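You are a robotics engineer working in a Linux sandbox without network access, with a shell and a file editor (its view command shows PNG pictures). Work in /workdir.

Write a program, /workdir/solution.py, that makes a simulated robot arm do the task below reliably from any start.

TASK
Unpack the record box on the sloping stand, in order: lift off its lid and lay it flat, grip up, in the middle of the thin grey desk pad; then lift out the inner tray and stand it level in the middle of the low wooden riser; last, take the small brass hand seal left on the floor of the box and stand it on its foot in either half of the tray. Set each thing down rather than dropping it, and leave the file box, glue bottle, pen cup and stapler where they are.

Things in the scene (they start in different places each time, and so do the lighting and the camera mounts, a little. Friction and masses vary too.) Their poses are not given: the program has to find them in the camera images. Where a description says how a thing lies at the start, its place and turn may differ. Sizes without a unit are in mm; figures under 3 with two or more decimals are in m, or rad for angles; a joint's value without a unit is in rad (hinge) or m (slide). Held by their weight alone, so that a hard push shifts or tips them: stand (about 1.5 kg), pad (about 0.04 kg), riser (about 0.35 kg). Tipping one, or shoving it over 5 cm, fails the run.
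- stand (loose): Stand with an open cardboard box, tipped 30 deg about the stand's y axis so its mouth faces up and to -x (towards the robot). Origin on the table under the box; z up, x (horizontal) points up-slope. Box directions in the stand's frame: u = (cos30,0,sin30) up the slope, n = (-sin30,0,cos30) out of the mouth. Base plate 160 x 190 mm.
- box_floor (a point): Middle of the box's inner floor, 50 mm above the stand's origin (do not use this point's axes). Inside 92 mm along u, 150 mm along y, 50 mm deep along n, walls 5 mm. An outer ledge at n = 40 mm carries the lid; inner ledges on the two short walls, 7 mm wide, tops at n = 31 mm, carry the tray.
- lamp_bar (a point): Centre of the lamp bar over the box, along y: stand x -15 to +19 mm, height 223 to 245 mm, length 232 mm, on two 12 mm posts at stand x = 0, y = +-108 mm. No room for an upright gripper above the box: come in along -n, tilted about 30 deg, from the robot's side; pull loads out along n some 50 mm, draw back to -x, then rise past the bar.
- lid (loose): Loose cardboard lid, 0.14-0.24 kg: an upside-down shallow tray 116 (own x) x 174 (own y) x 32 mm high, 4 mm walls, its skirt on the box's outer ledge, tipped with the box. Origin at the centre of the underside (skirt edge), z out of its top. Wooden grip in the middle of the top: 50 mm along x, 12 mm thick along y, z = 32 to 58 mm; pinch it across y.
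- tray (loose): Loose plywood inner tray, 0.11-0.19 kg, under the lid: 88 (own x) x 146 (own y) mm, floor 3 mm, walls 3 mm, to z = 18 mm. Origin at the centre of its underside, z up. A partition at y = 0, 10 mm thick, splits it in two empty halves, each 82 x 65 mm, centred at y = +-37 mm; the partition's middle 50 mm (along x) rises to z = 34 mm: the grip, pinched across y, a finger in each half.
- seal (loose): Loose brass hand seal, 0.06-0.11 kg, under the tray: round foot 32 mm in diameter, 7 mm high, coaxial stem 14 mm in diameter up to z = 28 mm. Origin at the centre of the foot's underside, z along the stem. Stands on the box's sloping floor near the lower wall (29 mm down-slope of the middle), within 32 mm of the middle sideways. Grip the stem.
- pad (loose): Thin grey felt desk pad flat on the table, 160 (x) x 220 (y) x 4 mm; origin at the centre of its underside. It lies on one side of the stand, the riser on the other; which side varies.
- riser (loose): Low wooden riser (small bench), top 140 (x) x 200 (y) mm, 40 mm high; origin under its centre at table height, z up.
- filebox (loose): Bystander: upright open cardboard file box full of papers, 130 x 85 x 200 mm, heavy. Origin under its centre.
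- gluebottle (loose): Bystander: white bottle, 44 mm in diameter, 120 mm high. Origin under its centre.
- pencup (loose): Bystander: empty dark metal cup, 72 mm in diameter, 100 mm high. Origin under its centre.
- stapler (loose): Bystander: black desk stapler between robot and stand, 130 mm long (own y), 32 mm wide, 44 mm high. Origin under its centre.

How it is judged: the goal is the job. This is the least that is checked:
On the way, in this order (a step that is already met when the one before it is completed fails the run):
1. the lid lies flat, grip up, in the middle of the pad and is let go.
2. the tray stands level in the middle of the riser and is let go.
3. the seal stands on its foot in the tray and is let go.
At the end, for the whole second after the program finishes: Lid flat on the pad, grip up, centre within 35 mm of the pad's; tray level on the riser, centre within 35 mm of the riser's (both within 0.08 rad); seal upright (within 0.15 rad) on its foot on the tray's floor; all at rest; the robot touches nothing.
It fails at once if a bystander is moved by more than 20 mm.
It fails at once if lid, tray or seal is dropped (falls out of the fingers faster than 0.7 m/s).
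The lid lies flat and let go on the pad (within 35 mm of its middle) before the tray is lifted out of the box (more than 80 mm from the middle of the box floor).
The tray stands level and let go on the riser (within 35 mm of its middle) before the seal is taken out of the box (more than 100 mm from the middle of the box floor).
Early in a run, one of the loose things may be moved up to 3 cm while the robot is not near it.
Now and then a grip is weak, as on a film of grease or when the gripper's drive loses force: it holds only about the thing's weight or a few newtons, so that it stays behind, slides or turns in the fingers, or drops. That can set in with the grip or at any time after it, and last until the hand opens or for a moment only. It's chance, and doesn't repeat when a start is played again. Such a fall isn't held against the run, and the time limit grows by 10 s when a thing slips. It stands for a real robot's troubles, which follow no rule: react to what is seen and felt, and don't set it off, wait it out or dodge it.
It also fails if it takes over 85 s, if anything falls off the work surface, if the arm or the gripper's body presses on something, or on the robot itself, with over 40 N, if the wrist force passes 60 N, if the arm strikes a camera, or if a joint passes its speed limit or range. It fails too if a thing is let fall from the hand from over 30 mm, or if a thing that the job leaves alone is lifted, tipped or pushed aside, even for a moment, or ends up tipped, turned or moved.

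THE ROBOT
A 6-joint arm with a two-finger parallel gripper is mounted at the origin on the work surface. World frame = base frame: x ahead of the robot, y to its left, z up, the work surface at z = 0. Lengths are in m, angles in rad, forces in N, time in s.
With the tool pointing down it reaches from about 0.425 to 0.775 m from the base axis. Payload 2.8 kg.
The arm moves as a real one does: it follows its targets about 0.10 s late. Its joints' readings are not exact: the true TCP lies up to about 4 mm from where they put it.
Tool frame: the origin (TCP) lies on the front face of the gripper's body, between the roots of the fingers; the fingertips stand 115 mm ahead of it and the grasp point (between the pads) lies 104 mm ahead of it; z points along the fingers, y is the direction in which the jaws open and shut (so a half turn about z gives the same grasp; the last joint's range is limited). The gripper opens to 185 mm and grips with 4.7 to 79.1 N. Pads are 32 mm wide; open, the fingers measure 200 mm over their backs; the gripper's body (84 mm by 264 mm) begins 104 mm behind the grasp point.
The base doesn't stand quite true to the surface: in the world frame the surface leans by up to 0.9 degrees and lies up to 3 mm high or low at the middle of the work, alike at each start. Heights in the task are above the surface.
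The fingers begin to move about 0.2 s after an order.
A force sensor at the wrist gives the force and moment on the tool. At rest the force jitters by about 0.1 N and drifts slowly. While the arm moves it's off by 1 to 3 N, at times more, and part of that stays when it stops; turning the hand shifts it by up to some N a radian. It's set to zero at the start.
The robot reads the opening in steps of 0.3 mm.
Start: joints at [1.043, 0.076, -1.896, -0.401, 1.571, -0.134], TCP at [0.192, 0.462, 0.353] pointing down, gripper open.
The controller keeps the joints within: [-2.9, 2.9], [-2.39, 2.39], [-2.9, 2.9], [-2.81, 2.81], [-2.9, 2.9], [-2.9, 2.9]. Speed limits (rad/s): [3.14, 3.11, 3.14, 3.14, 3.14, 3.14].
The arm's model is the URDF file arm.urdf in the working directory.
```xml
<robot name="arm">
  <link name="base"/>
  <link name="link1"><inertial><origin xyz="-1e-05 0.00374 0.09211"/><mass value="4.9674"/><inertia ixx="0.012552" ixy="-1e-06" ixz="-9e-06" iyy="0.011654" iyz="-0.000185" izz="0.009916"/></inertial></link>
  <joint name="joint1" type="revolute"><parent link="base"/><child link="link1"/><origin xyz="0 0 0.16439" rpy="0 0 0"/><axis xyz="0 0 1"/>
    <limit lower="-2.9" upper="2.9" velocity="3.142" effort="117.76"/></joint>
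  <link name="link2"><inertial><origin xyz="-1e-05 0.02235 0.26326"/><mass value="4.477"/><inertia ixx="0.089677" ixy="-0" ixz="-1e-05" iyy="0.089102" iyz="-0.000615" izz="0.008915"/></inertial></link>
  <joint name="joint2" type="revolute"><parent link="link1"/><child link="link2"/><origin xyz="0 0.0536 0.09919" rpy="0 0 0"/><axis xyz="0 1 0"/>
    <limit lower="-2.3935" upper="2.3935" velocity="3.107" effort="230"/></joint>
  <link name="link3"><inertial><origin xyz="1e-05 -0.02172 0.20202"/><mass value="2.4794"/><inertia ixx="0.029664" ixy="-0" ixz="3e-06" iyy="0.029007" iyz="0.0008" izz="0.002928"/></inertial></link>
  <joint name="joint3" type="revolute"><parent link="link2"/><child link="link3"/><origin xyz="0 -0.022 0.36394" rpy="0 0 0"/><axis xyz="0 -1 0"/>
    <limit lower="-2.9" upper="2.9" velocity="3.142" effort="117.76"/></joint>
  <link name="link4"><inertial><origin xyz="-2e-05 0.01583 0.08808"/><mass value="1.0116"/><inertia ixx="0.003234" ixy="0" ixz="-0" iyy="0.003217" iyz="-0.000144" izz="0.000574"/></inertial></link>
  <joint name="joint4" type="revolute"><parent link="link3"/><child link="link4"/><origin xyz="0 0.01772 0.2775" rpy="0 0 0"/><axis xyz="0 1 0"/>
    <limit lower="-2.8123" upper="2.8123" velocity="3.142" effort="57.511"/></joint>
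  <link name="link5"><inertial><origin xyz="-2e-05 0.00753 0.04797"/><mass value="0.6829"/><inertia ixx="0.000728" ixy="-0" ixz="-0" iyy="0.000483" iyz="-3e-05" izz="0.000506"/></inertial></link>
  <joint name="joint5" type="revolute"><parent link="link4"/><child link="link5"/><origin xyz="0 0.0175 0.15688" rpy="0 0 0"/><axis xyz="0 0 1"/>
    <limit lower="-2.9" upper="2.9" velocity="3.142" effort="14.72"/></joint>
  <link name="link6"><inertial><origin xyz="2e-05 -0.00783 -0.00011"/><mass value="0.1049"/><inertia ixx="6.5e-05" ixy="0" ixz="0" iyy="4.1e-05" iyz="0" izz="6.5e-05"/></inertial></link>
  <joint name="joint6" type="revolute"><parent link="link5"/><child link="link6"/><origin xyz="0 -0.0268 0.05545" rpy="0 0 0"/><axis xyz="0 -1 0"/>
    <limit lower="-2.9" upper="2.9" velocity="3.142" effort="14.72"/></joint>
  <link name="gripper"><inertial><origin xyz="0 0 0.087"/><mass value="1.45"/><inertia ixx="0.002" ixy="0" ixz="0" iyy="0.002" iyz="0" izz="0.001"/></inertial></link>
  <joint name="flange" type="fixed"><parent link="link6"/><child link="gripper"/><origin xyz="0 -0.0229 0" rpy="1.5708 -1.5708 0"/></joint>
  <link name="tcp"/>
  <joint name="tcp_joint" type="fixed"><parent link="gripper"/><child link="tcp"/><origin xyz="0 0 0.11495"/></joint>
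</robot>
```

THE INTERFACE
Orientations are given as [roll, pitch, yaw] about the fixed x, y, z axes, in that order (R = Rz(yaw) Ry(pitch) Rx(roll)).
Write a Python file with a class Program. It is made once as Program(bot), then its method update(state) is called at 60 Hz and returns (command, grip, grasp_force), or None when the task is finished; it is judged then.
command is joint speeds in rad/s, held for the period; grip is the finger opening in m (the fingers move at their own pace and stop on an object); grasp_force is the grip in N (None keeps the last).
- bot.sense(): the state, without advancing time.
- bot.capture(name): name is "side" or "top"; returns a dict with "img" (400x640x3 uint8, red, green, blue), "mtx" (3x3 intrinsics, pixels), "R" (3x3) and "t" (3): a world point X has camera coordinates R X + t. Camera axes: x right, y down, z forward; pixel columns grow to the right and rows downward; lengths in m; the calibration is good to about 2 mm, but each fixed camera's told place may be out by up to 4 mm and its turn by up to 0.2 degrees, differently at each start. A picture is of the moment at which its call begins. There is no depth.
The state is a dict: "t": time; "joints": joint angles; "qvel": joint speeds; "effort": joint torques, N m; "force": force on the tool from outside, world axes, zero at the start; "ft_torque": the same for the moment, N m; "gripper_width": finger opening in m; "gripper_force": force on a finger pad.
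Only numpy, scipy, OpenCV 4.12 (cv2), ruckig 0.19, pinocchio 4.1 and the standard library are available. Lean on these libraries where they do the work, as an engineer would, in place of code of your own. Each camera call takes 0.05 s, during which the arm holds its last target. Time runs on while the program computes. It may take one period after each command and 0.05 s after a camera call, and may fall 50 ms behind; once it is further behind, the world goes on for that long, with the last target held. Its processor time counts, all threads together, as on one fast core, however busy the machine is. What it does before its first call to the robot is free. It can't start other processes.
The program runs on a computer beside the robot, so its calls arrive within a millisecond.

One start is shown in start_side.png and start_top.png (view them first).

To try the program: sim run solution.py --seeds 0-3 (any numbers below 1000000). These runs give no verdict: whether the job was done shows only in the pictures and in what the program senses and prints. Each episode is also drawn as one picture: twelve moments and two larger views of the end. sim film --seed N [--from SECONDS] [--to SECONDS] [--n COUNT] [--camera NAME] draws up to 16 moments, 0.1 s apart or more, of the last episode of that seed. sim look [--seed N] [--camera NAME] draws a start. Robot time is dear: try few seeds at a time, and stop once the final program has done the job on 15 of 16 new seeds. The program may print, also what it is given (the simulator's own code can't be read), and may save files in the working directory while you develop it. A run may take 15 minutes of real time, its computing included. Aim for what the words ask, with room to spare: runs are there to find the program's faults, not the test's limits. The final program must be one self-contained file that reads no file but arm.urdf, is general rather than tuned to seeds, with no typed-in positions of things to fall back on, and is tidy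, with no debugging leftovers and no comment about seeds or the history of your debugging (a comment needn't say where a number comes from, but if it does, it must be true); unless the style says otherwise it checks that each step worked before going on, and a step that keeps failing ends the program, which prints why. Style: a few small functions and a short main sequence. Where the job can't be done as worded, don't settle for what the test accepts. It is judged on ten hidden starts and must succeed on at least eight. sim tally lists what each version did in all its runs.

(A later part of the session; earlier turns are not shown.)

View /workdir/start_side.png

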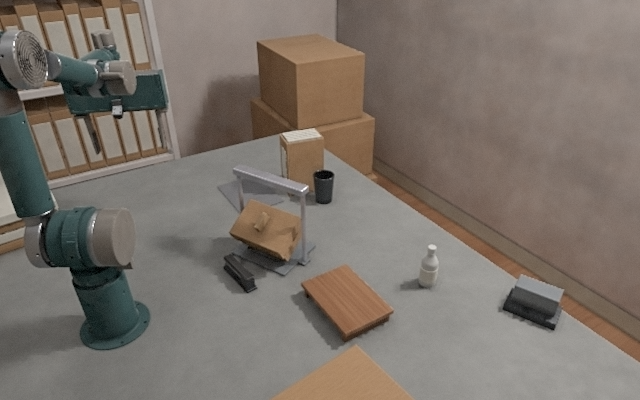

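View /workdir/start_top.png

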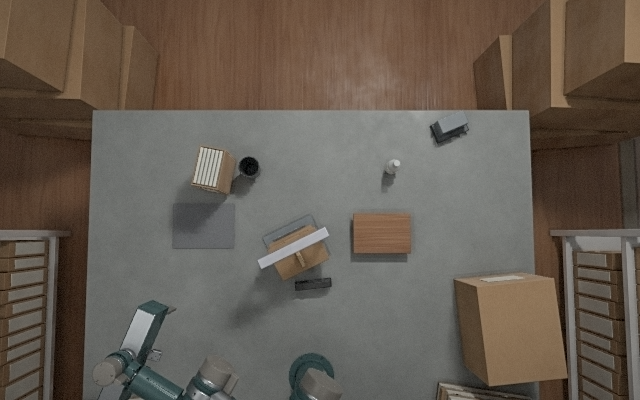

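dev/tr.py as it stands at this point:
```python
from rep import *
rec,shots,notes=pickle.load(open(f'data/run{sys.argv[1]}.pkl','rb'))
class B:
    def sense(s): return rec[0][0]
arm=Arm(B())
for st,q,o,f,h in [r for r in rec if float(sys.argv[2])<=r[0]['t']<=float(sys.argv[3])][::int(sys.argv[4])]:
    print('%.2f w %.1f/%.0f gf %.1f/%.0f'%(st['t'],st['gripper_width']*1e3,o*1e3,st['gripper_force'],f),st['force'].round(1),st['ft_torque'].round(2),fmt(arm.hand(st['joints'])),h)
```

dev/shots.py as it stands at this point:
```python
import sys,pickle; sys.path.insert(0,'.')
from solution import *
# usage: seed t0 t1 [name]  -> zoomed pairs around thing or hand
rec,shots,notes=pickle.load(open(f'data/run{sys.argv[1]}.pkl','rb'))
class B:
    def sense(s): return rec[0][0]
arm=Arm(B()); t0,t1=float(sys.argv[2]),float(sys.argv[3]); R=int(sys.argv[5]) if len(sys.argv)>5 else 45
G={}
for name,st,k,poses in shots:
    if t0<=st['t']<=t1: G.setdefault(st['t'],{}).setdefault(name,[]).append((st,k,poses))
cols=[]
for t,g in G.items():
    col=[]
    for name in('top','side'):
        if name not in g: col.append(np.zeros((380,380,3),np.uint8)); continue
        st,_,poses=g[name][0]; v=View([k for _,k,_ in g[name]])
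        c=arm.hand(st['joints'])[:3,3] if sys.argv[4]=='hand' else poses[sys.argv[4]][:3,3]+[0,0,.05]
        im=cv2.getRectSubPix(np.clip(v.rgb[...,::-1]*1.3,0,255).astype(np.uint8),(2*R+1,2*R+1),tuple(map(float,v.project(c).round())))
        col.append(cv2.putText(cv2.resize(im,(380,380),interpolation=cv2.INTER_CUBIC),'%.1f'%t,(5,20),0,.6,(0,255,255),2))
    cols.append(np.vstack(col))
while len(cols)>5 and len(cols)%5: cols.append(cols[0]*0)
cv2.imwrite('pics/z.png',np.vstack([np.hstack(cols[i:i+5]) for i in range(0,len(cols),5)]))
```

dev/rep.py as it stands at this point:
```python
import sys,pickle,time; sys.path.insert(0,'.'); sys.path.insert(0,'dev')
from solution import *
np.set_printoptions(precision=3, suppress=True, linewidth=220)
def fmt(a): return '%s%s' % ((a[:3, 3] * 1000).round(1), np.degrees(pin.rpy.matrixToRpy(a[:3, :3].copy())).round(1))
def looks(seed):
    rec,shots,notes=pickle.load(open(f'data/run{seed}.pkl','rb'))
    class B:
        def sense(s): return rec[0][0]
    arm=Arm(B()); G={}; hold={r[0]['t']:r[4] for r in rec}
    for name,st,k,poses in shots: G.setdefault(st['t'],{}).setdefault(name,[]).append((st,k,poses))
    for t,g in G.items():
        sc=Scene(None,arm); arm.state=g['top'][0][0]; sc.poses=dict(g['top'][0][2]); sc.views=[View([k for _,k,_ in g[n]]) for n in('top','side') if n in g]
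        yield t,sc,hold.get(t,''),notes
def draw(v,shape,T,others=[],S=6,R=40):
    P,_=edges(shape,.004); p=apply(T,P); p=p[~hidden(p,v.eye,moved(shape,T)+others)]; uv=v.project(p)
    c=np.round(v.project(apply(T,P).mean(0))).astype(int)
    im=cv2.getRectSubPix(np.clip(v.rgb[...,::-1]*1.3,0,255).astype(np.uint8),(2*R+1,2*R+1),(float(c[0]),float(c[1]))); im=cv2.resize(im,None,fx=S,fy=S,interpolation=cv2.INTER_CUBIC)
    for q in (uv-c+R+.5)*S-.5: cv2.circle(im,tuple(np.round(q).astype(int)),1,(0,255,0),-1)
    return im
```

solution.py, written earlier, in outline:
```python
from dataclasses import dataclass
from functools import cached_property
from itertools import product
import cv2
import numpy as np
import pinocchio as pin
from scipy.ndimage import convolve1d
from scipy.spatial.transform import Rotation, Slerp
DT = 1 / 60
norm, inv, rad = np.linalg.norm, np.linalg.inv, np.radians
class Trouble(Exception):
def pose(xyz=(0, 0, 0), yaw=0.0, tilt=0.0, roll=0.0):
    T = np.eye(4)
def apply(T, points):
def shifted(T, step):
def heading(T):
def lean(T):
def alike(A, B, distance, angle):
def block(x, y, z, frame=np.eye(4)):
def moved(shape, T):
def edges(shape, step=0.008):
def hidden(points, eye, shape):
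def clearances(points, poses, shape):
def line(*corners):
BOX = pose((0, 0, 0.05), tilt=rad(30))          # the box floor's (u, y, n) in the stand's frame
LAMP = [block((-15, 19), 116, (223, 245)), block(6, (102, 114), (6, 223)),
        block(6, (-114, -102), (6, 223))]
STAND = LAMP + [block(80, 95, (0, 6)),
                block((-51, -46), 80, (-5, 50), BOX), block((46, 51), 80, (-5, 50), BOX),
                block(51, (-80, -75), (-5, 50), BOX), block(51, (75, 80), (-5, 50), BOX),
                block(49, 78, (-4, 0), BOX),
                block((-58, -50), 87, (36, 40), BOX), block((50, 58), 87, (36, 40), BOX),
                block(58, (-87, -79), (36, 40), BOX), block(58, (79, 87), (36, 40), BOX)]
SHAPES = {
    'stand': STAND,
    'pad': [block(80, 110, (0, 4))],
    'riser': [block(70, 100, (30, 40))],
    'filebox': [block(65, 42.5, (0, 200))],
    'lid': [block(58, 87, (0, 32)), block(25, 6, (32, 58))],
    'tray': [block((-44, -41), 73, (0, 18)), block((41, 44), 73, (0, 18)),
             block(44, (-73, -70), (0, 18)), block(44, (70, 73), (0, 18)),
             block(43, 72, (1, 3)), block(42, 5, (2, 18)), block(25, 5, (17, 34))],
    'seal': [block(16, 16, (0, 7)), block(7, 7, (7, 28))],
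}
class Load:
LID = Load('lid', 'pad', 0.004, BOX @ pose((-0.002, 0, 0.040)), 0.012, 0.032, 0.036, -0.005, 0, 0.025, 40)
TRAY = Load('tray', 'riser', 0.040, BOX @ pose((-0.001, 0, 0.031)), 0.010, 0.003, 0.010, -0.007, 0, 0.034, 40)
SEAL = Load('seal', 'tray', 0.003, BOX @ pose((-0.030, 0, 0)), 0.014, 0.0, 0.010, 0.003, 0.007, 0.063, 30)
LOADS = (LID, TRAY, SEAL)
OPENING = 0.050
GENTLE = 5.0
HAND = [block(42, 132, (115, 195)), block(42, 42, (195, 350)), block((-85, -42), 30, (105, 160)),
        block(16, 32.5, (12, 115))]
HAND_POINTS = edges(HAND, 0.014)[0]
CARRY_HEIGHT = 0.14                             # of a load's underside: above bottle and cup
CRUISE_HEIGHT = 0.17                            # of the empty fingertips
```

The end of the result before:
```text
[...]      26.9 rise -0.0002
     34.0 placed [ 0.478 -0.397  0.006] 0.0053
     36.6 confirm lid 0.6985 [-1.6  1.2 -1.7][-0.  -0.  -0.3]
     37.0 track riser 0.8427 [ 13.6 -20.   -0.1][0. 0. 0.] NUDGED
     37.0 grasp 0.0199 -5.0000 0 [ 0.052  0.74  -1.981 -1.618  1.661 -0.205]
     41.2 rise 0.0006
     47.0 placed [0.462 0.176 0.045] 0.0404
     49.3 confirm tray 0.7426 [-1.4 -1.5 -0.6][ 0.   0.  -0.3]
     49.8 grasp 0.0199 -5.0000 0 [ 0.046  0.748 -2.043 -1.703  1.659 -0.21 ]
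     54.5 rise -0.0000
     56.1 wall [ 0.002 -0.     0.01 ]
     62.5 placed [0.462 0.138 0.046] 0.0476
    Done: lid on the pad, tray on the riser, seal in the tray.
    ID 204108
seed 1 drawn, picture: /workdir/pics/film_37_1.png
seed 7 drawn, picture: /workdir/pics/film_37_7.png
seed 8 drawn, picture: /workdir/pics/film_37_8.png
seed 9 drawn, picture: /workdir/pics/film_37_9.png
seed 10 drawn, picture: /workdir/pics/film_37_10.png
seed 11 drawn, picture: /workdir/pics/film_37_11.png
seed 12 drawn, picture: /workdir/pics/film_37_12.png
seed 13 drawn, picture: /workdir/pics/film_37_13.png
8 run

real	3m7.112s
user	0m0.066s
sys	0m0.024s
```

```bash
cd /workdir; python3 dev/tr.py 8 34.2 36.2 5; echo; python3 dev/tr.py 12 7.7 9.5 4; echo; python3 dev/tr.py 13 8.0 8.9 3; python3 dev/shots.py 1 2 31 pad 60; awk '/^seed 1:/{f=1} /^seed 7:/{f=0} f' log.txt | grep -E "pad"
```

View /workdir/pics/z.png

```text
34.21 w 9.9/0 gf 40.0/40 [ 1.   0.8 -2.8] [-0.06  0.42 -0.02] [512.4 -11.8  91.7][ -0.1 -24.9   1.7] tray
34.29 w 9.9/0 gf 40.0/40 [-0.1  0.9 -2.3] [-0.04  0.78 -0.  ] [508.5 -11.   99. ][ -0.1 -24.8   1.8] tray
34.38 w 9.9/0 gf 40.0/40 [-0.6  0.9 -2.9] [-0.02  0.77  0.02] [504.9 -10.2 106.6][ -0.1 -24.9   1.9] tray
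34.46 w 9.9/0 gf 17.1/40 [-0.5  0.7 -0.4] [-0.02  0.68 -0.  ] [502.4 -10.  112.7][ -0.2 -25.1   2. ] tray
34.54 w 9.9/0 gf 40.0/40 [-0.8  1.4 -1.4] [-0.03  0.77  0.02] [501.4 -10.2 115.2][ -0.2 -25.1   2. ] tray
34.62 w 9.9/0 gf 40.0/40 [-0.6  1.2 -2.4] [-0.03  0.78 -0.  ] [501.1 -10.8 114.9][ -0.1 -25.    1.9] tray
34.81 w 9.9/0 gf 40.0/40 [-0.5  1.3 -2.4] [-0.03  0.79 -0.01] [501.  -11.7 114.8][ -0.1 -25.    1.8] tray
34.89 w 9.9/0 gf 40.0/40 [-0.5  1.2 -2. ] [-0.04  0.77 -0.  ] [501.  -11.9 114.7][ -0.1 -25.    1.8] tray
34.98 w 9.9/0 gf 40.0/40 [-0.4  1.1 -2.2] [-0.06  0.73 -0.04] [500.  -11.8 113.1][  0.  -24.7   1.8] tray
35.06 w 9.9/0 gf 40.0/40 [-0.6  0.8 -2.5] [-0.07  0.78  0.  ] [496.3 -11.  109.6][  0.3 -23.5   1.7] tray
35.14 w 9.9/0 gf 40.0/40 [-1.3  0.9 -5.3] [-0.05  0.74  0.  ] [490.7 -11.3 108.9][  0.5 -21.8   1.5] tray
35.23 w 9.9/0 gf 40.0/40 [-0.6  1.7 -1.8] [-0.03  0.64 -0.01] [485.3 -12.5 112.3][  0.4 -19.9   1.5] tray
35.31 w 9.9/0 gf 40.0/40 [-1.   1.2 -0.5] [-0.06  0.56 -0.01] [479.6 -13.5 116.8][  0.3 -18.    1.4] tray
35.39 w 9.9/0 gf 40.0/40 [-1.   1.6 -1.3] [-0.05  0.49 -0.01] [473.2 -13.9 120.2][  0.3 -15.9   1.4] tray
35.48 w 9.9/0 gf 40.0/40 [-0.7  1.1 -2.3] [-0.04  0.44 -0.01] [466.5 -14.1 122.9][  0.3 -13.6   1.4] tray
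35.56 w 9.9/0 gf 40.0/40 [ 0.   0.6 -2. ] [-0.03  0.36 -0.02] [459.6 -14.3 125.7][  0.3 -11.3   1.4] tray
35.64 w 9.9/0 gf 40.0/40 [ 0.1  0.2 -1.9] [-0.02  0.29 -0.  ] [452.4 -14.4 128.5][ 0.3 -8.9  1.5] tray
35.73 w 9.9/0 gf 40.0/40 [-0.4  0.9 -2.7] [-0.03  0.19 -0.02] [444.9 -14.6 131.6][ 0.3 -6.3  1.5] tray
35.81 w 9.9/0 gf 40.0/40 [ 0.9  1.6 -1.7] [-0.04  0.12  0.  ] [437.  -14.8 134.8][ 0.3 -3.6  1.6] tray
35.89 w 9.9/0 gf 40.0/40 [ 1.8 -0.1 -1.6] [-0.04  0.02 -0.01] [428.7 -15.  138.2][ 0.3 -0.8  1.6] tray
35.98 w 9.9/0 gf 40.0/40 [ 1.3 -0.7 -2.6] [-0.24 -0.06  0.01] [420.7 -13.7 142.2][0.3 1.9 1.5] tray
36.06 w 9.9/0 gf 40.0/40 [-0.6 -3.4 -1.3] [-0.41 -0.12  0.02] [414.8  -4.6 146.4][0.3 3.9 1.1] tray
36.14 w 9.9/0 gf 40.0/40 [-0.8 -3.8 -2.8] [-0.26 -0.21  0.01] [410.6  16.9 148.5][0.1 4.8 0.6] tray

7.70 w 11.9/0 gf 5.0/5 [ 0.2  2.9 -1.1] [0.21 0.75 0.2 ] [515.6  53.6 114.8][ -0.1 -25.    8.7] 
7.77 w 11.9/0 gf 5.0/5 [-0.1  0.1 -0.7] [-0.12  0.62 -0.01] [515.6  53.5 114.7][ -0.1 -25.    8.7] 
7.83 w 11.9/0 gf 40.0/40 [-1.2 -1.2  0.6] [-0.28  0.72 -0.09] [515.6  53.6 114.7][ -0.1 -25.    8.7] 
7.90 w 11.9/0 gf 29.8/40 [-0.5 -0.6 -0.2] [-0.27  0.76 -0.05] [515.6  53.8 114.8][ -0.  -25.    8.7] 
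7.97 w 11.9/0 gf 22.8/40 [ 0.2 -0.8 -1.2] [-0.33  0.69 -0.12] [515.5  53.8 114.8][ -0.  -25.    8.7] 
8.03 w 11.9/0 gf 22.4/40 [ 0.3 -1.4 -1.2] [-0.42  0.68 -0.13] [515.5  53.9 114.8][ -0.  -25.    8.7] 
8.10 w 11.9/0 gf 22.4/40 [ 0.1 -1.6 -1.2] [-0.49  0.67 -0.21] [515.5  53.9 114.8][  0.  -25.    8.7] 
8.17 w 11.9/0 gf 22.4/40 [ 0.3 -1.9 -1.1] [-0.58  0.67 -0.24] [515.5  53.9 114.8][  0.  -25.    8.7] lid
8.23 w 11.9/0 gf 22.4/40 [ 0.4 -2.2 -1.2] [-0.66  0.64 -0.29] [515.5  53.9 114.9][  0.  -25.    8.7] lid
8.30 w 11.9/0 gf 22.4/40 [ 0.6 -2.5 -1.7] [-0.68  0.61 -0.31] [515.6  53.9 114.9][  0.  -25.    8.7] lid
8.37 w 11.9/0 gf 22.4/40 [ 2.  -2.2 -2.1] [-0.6  0.4 -0.3] [515.4  53.9 115.2][  0.  -25.    8.7] lid
8.43 w 11.9/0 gf 22.4/40 [ 2.2 -2.  -2.1] [-0.58  0.42 -0.29] [514.3  53.7 116.4][  0.1 -24.9   8.7] lid
8.50 w 11.9/0 gf 22.4/40 [ 1.9 -1.4 -2.3] [-0.57  0.47 -0.28] [512.2  53.4 119.6][  0.1 -24.8   8.7] lid
8.57 w 11.9/0 gf 22.4/40 [ 1.  -1.8 -2.6] [-0.49  0.49 -0.24] [509.7  53.  125. ][  0.1 -24.9   8.7] lid
8.63 w 11.9/0 gf 22.4/40 [ 0.8 -0.7 -1.4] [-0.36  0.5  -0.23] [507.3  52.7 131.2][  0.1 -25.    8.7] lid
8.70 w 11.9/0 gf 22.4/40 [ 0.7 -0.7 -0.7] [-0.29  0.52 -0.22] [505.6  52.5 136. ][  0.1 -25.2   8.7] lid
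8.77 w 11.9/0 gf 22.4/40 [ 0.9  0.2 -1.1] [-0.24  0.52 -0.17] [504.8  52.4 138.4][  0.  -25.2   8.8] lid
8.83 w 11.9/0 gf 22.4/40 [ 0.8  0.  -1.5] [-0.21  0.6  -0.12] [504.4  52.4 138.4][  0.1 -25.2   8.8] lid
8.90 w 11.9/0 gf 22.4/40 [ 0.3 -0.1 -1.2] [-0.19  0.59 -0.11] [504.3  52.3 138.1][  0.1 -25.1   8.8] lid
9.07 w 11.9/0 gf 22.4/40 [ 0.4  0.6 -1.1] [-0.1   0.6  -0.05] [504.3  52.3 138.1][  0.1 -25.1   8.8] lid
9.13 w 11.9/0 gf 22.4/40 [ 0.6  0.5 -1.4] [-0.08  0.59 -0.05] [504.3  52.3 138.1][  0.1 -25.1   8.7] lid
9.20 w 11.9/0 gf 22.4/40 [ 0.6 -1.3 -0.1] [-0.33  0.48 -0.18] [503.8  52.3 137.1][  0.1 -24.9   8.7] lid
9.27 w 11.6/0 gf 22.4/40 [ 2.3 -2.2 -2.1] [-0.82  0.37 -0.38] [501.1  52.3 133.6][  0.3 -24.1   8.6] lid
9.33 w 11.6/0 gf 22.4/40 [ 0.5 -1.  -2.5] [-0.43  0.48 -0.15] [497.2  51.9 130.8][  0.5 -22.8   8.5] lid
9.40 w 6.1/0 gf 0.0/40 [-0.5  0.6 -1.1] [-0.11  0.54 -0.  ] [493.7  51.1 131.5][  0.6 -21.4   8.4] lid
9.47 w 1.4/0 gf 0.0/40 [-0.   0.6 -0.4] [-0.13  0.5  -0.01] [490.7  49.7 135. ][  0.5 -20.1   8.4] lid

8.01 w 11.9/0 gf 39.8/40 [0.1 2.8 2.1] [0.51 0.49 0.62] [661.6 126.7 115.1][ -0.1 -25.   15.9] 
8.06 w 11.9/0 gf 39.8/40 [-1.7 -1.7  0.9] [-0.44  0.82 -0.08] [661.6 126.6 115.1][ -0.1 -25.   15.9] 
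8.11 w 11.9/0 gf 17.7/40 [0.3 2.1 0.4] [0.34 0.47 0.31] [661.6 126.7 115.2][ -0.1 -25.   15.9] 
8.16 w 11.9/0 gf 10.9/40 [0.6 1.  0.5] [0.13 0.45 0.19] [661.5 126.6 115.1][ -0.1 -25.   15.9] 
8.21 w 11.9/0 gf 10.2/40 [0.5 0.9 0.7] [0.06 0.43 0.18] [661.5 126.6 115.1][ -0.1 -25.   15.9] 
8.26 w 11.9/0 gf 10.2/40 [0.4 0.9 0.6] [0.04 0.44 0.17] [661.5 126.6 115.1][ -0.1 -25.   15.9] 
8.31 w 11.9/0 gf 10.2/40 [0.5 0.8 0.7] [0.04 0.45 0.17] [661.5 126.6 115.1][ -0.1 -25.   15.9] 
8.36 w 11.9/0 gf 10.2/40 [0.4 0.8 0.7] [0.03 0.45 0.15] [661.5 126.6 115.1][ -0.1 -25.   15.9] lid
8.41 w 11.9/0 gf 10.2/40 [-0.   0.7  0.5] [-0.03  0.51  0.14] [661.4 126.6 115. ][ -0.1 -25.   15.9] lid
8.46 w 11.9/0 gf 10.2/40 [0.7 0.4 0.6] [-0.06  0.45  0.13] [661.4 126.6 114.9][ -0.1 -25.   15.9] lid
8.51 w 11.9/0 gf 10.2/40 [ 1.   0.3 -0.5] [-0.13  0.43  0.1 ] [661.2 126.6 114.9][ -0.1 -25.   15.9] lid
8.56 w 11.9/0 gf 10.2/40 [ 1.2  0.9 -1.3] [-0.11  0.46  0.13] [660.8 126.5 115.1][ -0.1 -24.9  15.9] lid
8.61 w 11.9/0 gf 10.2/40 [ 1.1  0.  -1.5] [-0.31  0.51  0.04] [659.8 126.4 116. ][ -0.  -24.8  15.9] lid
8.66 w 11.9/0 gf 10.2/40 [ 2.   0.2 -1.1] [-0.33  0.52 -0.01] [658.3 126.2 118.2][ -0.  -24.8  15.9] lid
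8.71 w 11.9/0 gf 10.2/40 [ 0.2  0.7 -1.3] [-0.12  0.58  0.09] [656.5 125.7 121.8][ -0.1 -24.8  15.9] lid
8.76 w 11.9/0 gf 10.2/40 [ 0.1  0.7 -0.2] [-0.13  0.6   0.03] [654.7 125.  126.4][ -0.1 -24.8  15.9] lid
8.81 w 11.9/0 gf 10.1/40 [-1.   1.  -0.9] [-0.23  0.56 -0.  ] [653.1 124.3 131.3][ -0.2 -25.   15.9] lid
8.86 w 7.5/0 gf 0.0/40 [-0.5  0.1  1.2] [-0.17  0.57 -0.01] [651.9 123.7 135.4][ -0.2 -25.1  15.9] lid
      0.1 survey pad 0.4701 [ 546.5 -396.6    2.1][-0.  -0.  -4.8] 0.5223
      3.0 track pad 0.5883 [ 0.1 -7.5 -0.7][-0.1 -0.  -0.4] 
      8.9 track pad 0.4861 [-4.9 -5.1  4.4][-0.1  0.   0.5] 
     17.2 track pad 0.5324 [ -9.4 -16.1   3.5][-0.  -0.  -0.8] NUDGED
     23.5 track pad 0.4522 [-0.5  0.9  1. ][-0.   0.  -1.7] 
     30.1 track pad 0.5668 [0.7 1.8 2.7][-0.   0.1 -0. ] 
    Done: lid on the pad, tray on the riser, seal in the tray.
```

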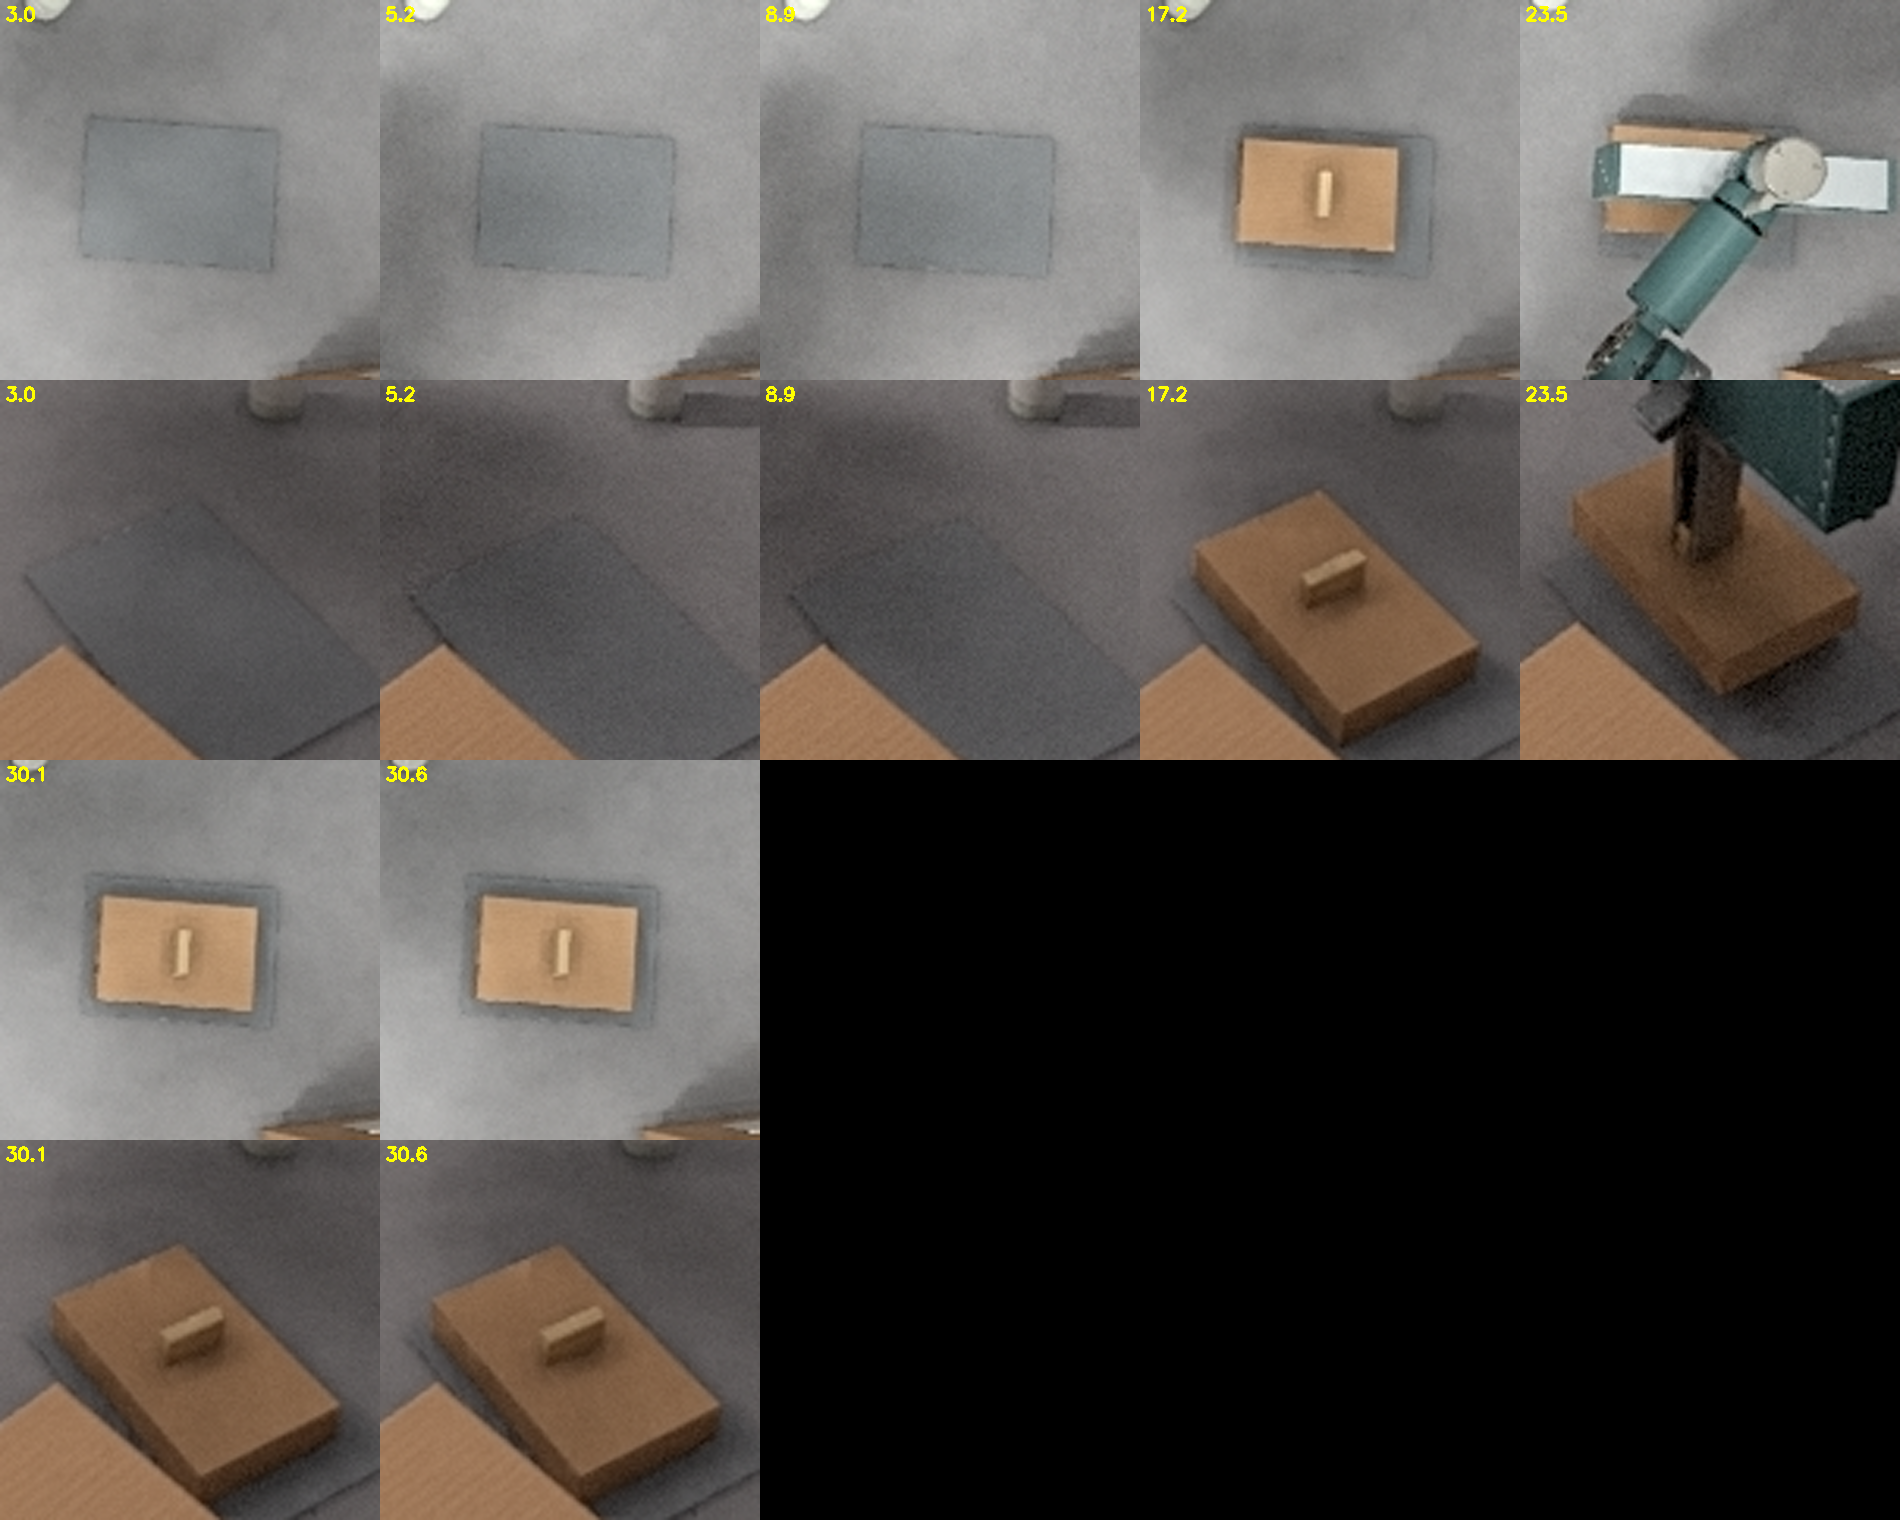

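```bash
cd /workdir; cat > dev/t6.py <<'E'
from rep import *
import solution
d=pickle.load(open('data/s0.pkl','rb'))
class B:
    def sense(s): return d['state']
P=Program(B()); sc=P.scene
for L in LOADS:
  print(L.name)
  for x in (.44,.455,.47,.49,.72):
    row=[]
    for y,yaw in ((0,0),(0,-8),(0,-30),(0,30),(.07,0),(-.07,-16),(.14,8),(-.14,-25),(-.14,35),(.14,-35)):
        sc.poses={'stand':pose((x,y,0),rad(yaw))}; o=[]; P.log=lambda *a:o.append(a)
        try: P.choose_grasp(L,sc.poses['stand']@L.seat,True); row.append('%4.0f/%3.0f/%d'%(o[0][1]*1e3,o[0][2],o[0][3]))
        except Trouble: row.append('    --    ')
    print(x,*row)
ims=[]
for seed in (11,):
    for t,sc,hold,notes in looks(seed):
        if 5<t<10 or 16<t<17.5:
            ims.append(np.vstack([draw(v,HAND[:3],sc.arm.hand()@pose((0,0,-.0)),S=5,R=75) for v in sc.views]))
cv2.imwrite('pics/z.png',np.hstack([ims[0],ims[-1]]))
E
python3 dev/t6.py
```

View /workdir/pics/z.png

```text
lid
0.44   14/-16/0   14/-16/0   20/-12/0   20/-10/0   18/-14/0   18/-14/0   20/-12/0   20/-12/0   20/ -5/0   20/ -5/0
0.455   18/-14/0   18/-14/0   20/ -8/0   20/ -8/0   20/-12/0   20/-12/0   20/-10/0   20/-10/0   20/ -5/0   20/ -5/0
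0.47   20/-12/0   20/-10/0   20/ -5/0   20/ -5/0   20/-10/0   20/-10/0   20/ -8/0   20/ -8/0   20/ -5/0   20/ -5/0
0.49   20/ -8/0   20/ -8/0   20/ -5/0   20/ -5/0   20/ -8/0   20/ -8/0   20/ -8/0   20/ -8/0   20/ -5/0   20/ -5/0
0.72   20/ -5/0   20/ -5/0   20/ -5/0   20/ -5/0   20/ -5/0   20/ -5/0   20/ -5/0   20/ -5/0   20/ -5/0   20/ -5/0
tray
0.44    5/-16/0    5/-16/0   13/-12/0   18/-10/0    9/-14/0    9/-14/0   13/-12/0   13/-12/0   20/ -5/0   20/ -5/0
0.455    9/-14/0    9/-14/0   18/-10/0   20/ -8/0   13/-12/0   13/-12/0   18/-10/0   18/-10/0   20/ -5/0   20/ -5/0
0.47   13/-12/0   13/-12/0   20/ -8/0   20/ -5/0   18/-10/0   18/-10/0   18/-10/0   18/-10/0   20/ -5/0   20/ -5/0
0.49   18/-10/0   18/-10/0   20/ -5/0   20/ -5/0   20/ -8/0   20/ -8/0   20/ -8/0   20/ -8/0   20/ -5/0   20/ -5/0
0.72   20/ -5/0   20/ -5/0   20/ -5/0   20/ -5/0   20/ -5/0   20/ -5/0   20/ -5/0   20/ -5/0   20/ -5/0   20/ -5/0
seal
0.44     --         --         --        4/-12/2     --         --         --         --       20/ -5/0   20/ -5/0
0.455     --         --        7/-12/0    9/-10/2     --         --        2/-14/0    2/-14/0   20/ -5/0   20/ -5/0
0.47    2/-14/0    2/-14/0    7/-12/0   15/ -8/0    2/-14/0    2/-14/0    7/-12/0    7/-12/0   20/ -5/0   20/ -5/0
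0.49    7/-12/0    7/-12/0   15/ -8/0   20/ -5/0    7/-12/0    7/-12/0   11/-10/0   11/-10/0   20/ -5/0   20/ -5/0
0.72   20/ -5/0   20/ -5/0   20/ -5/0   20/ -5/0   20/ -5/0   20/ -5/0   20/ -5/0   20/ -5/0   20/ -5/0   20/ -5/0
```

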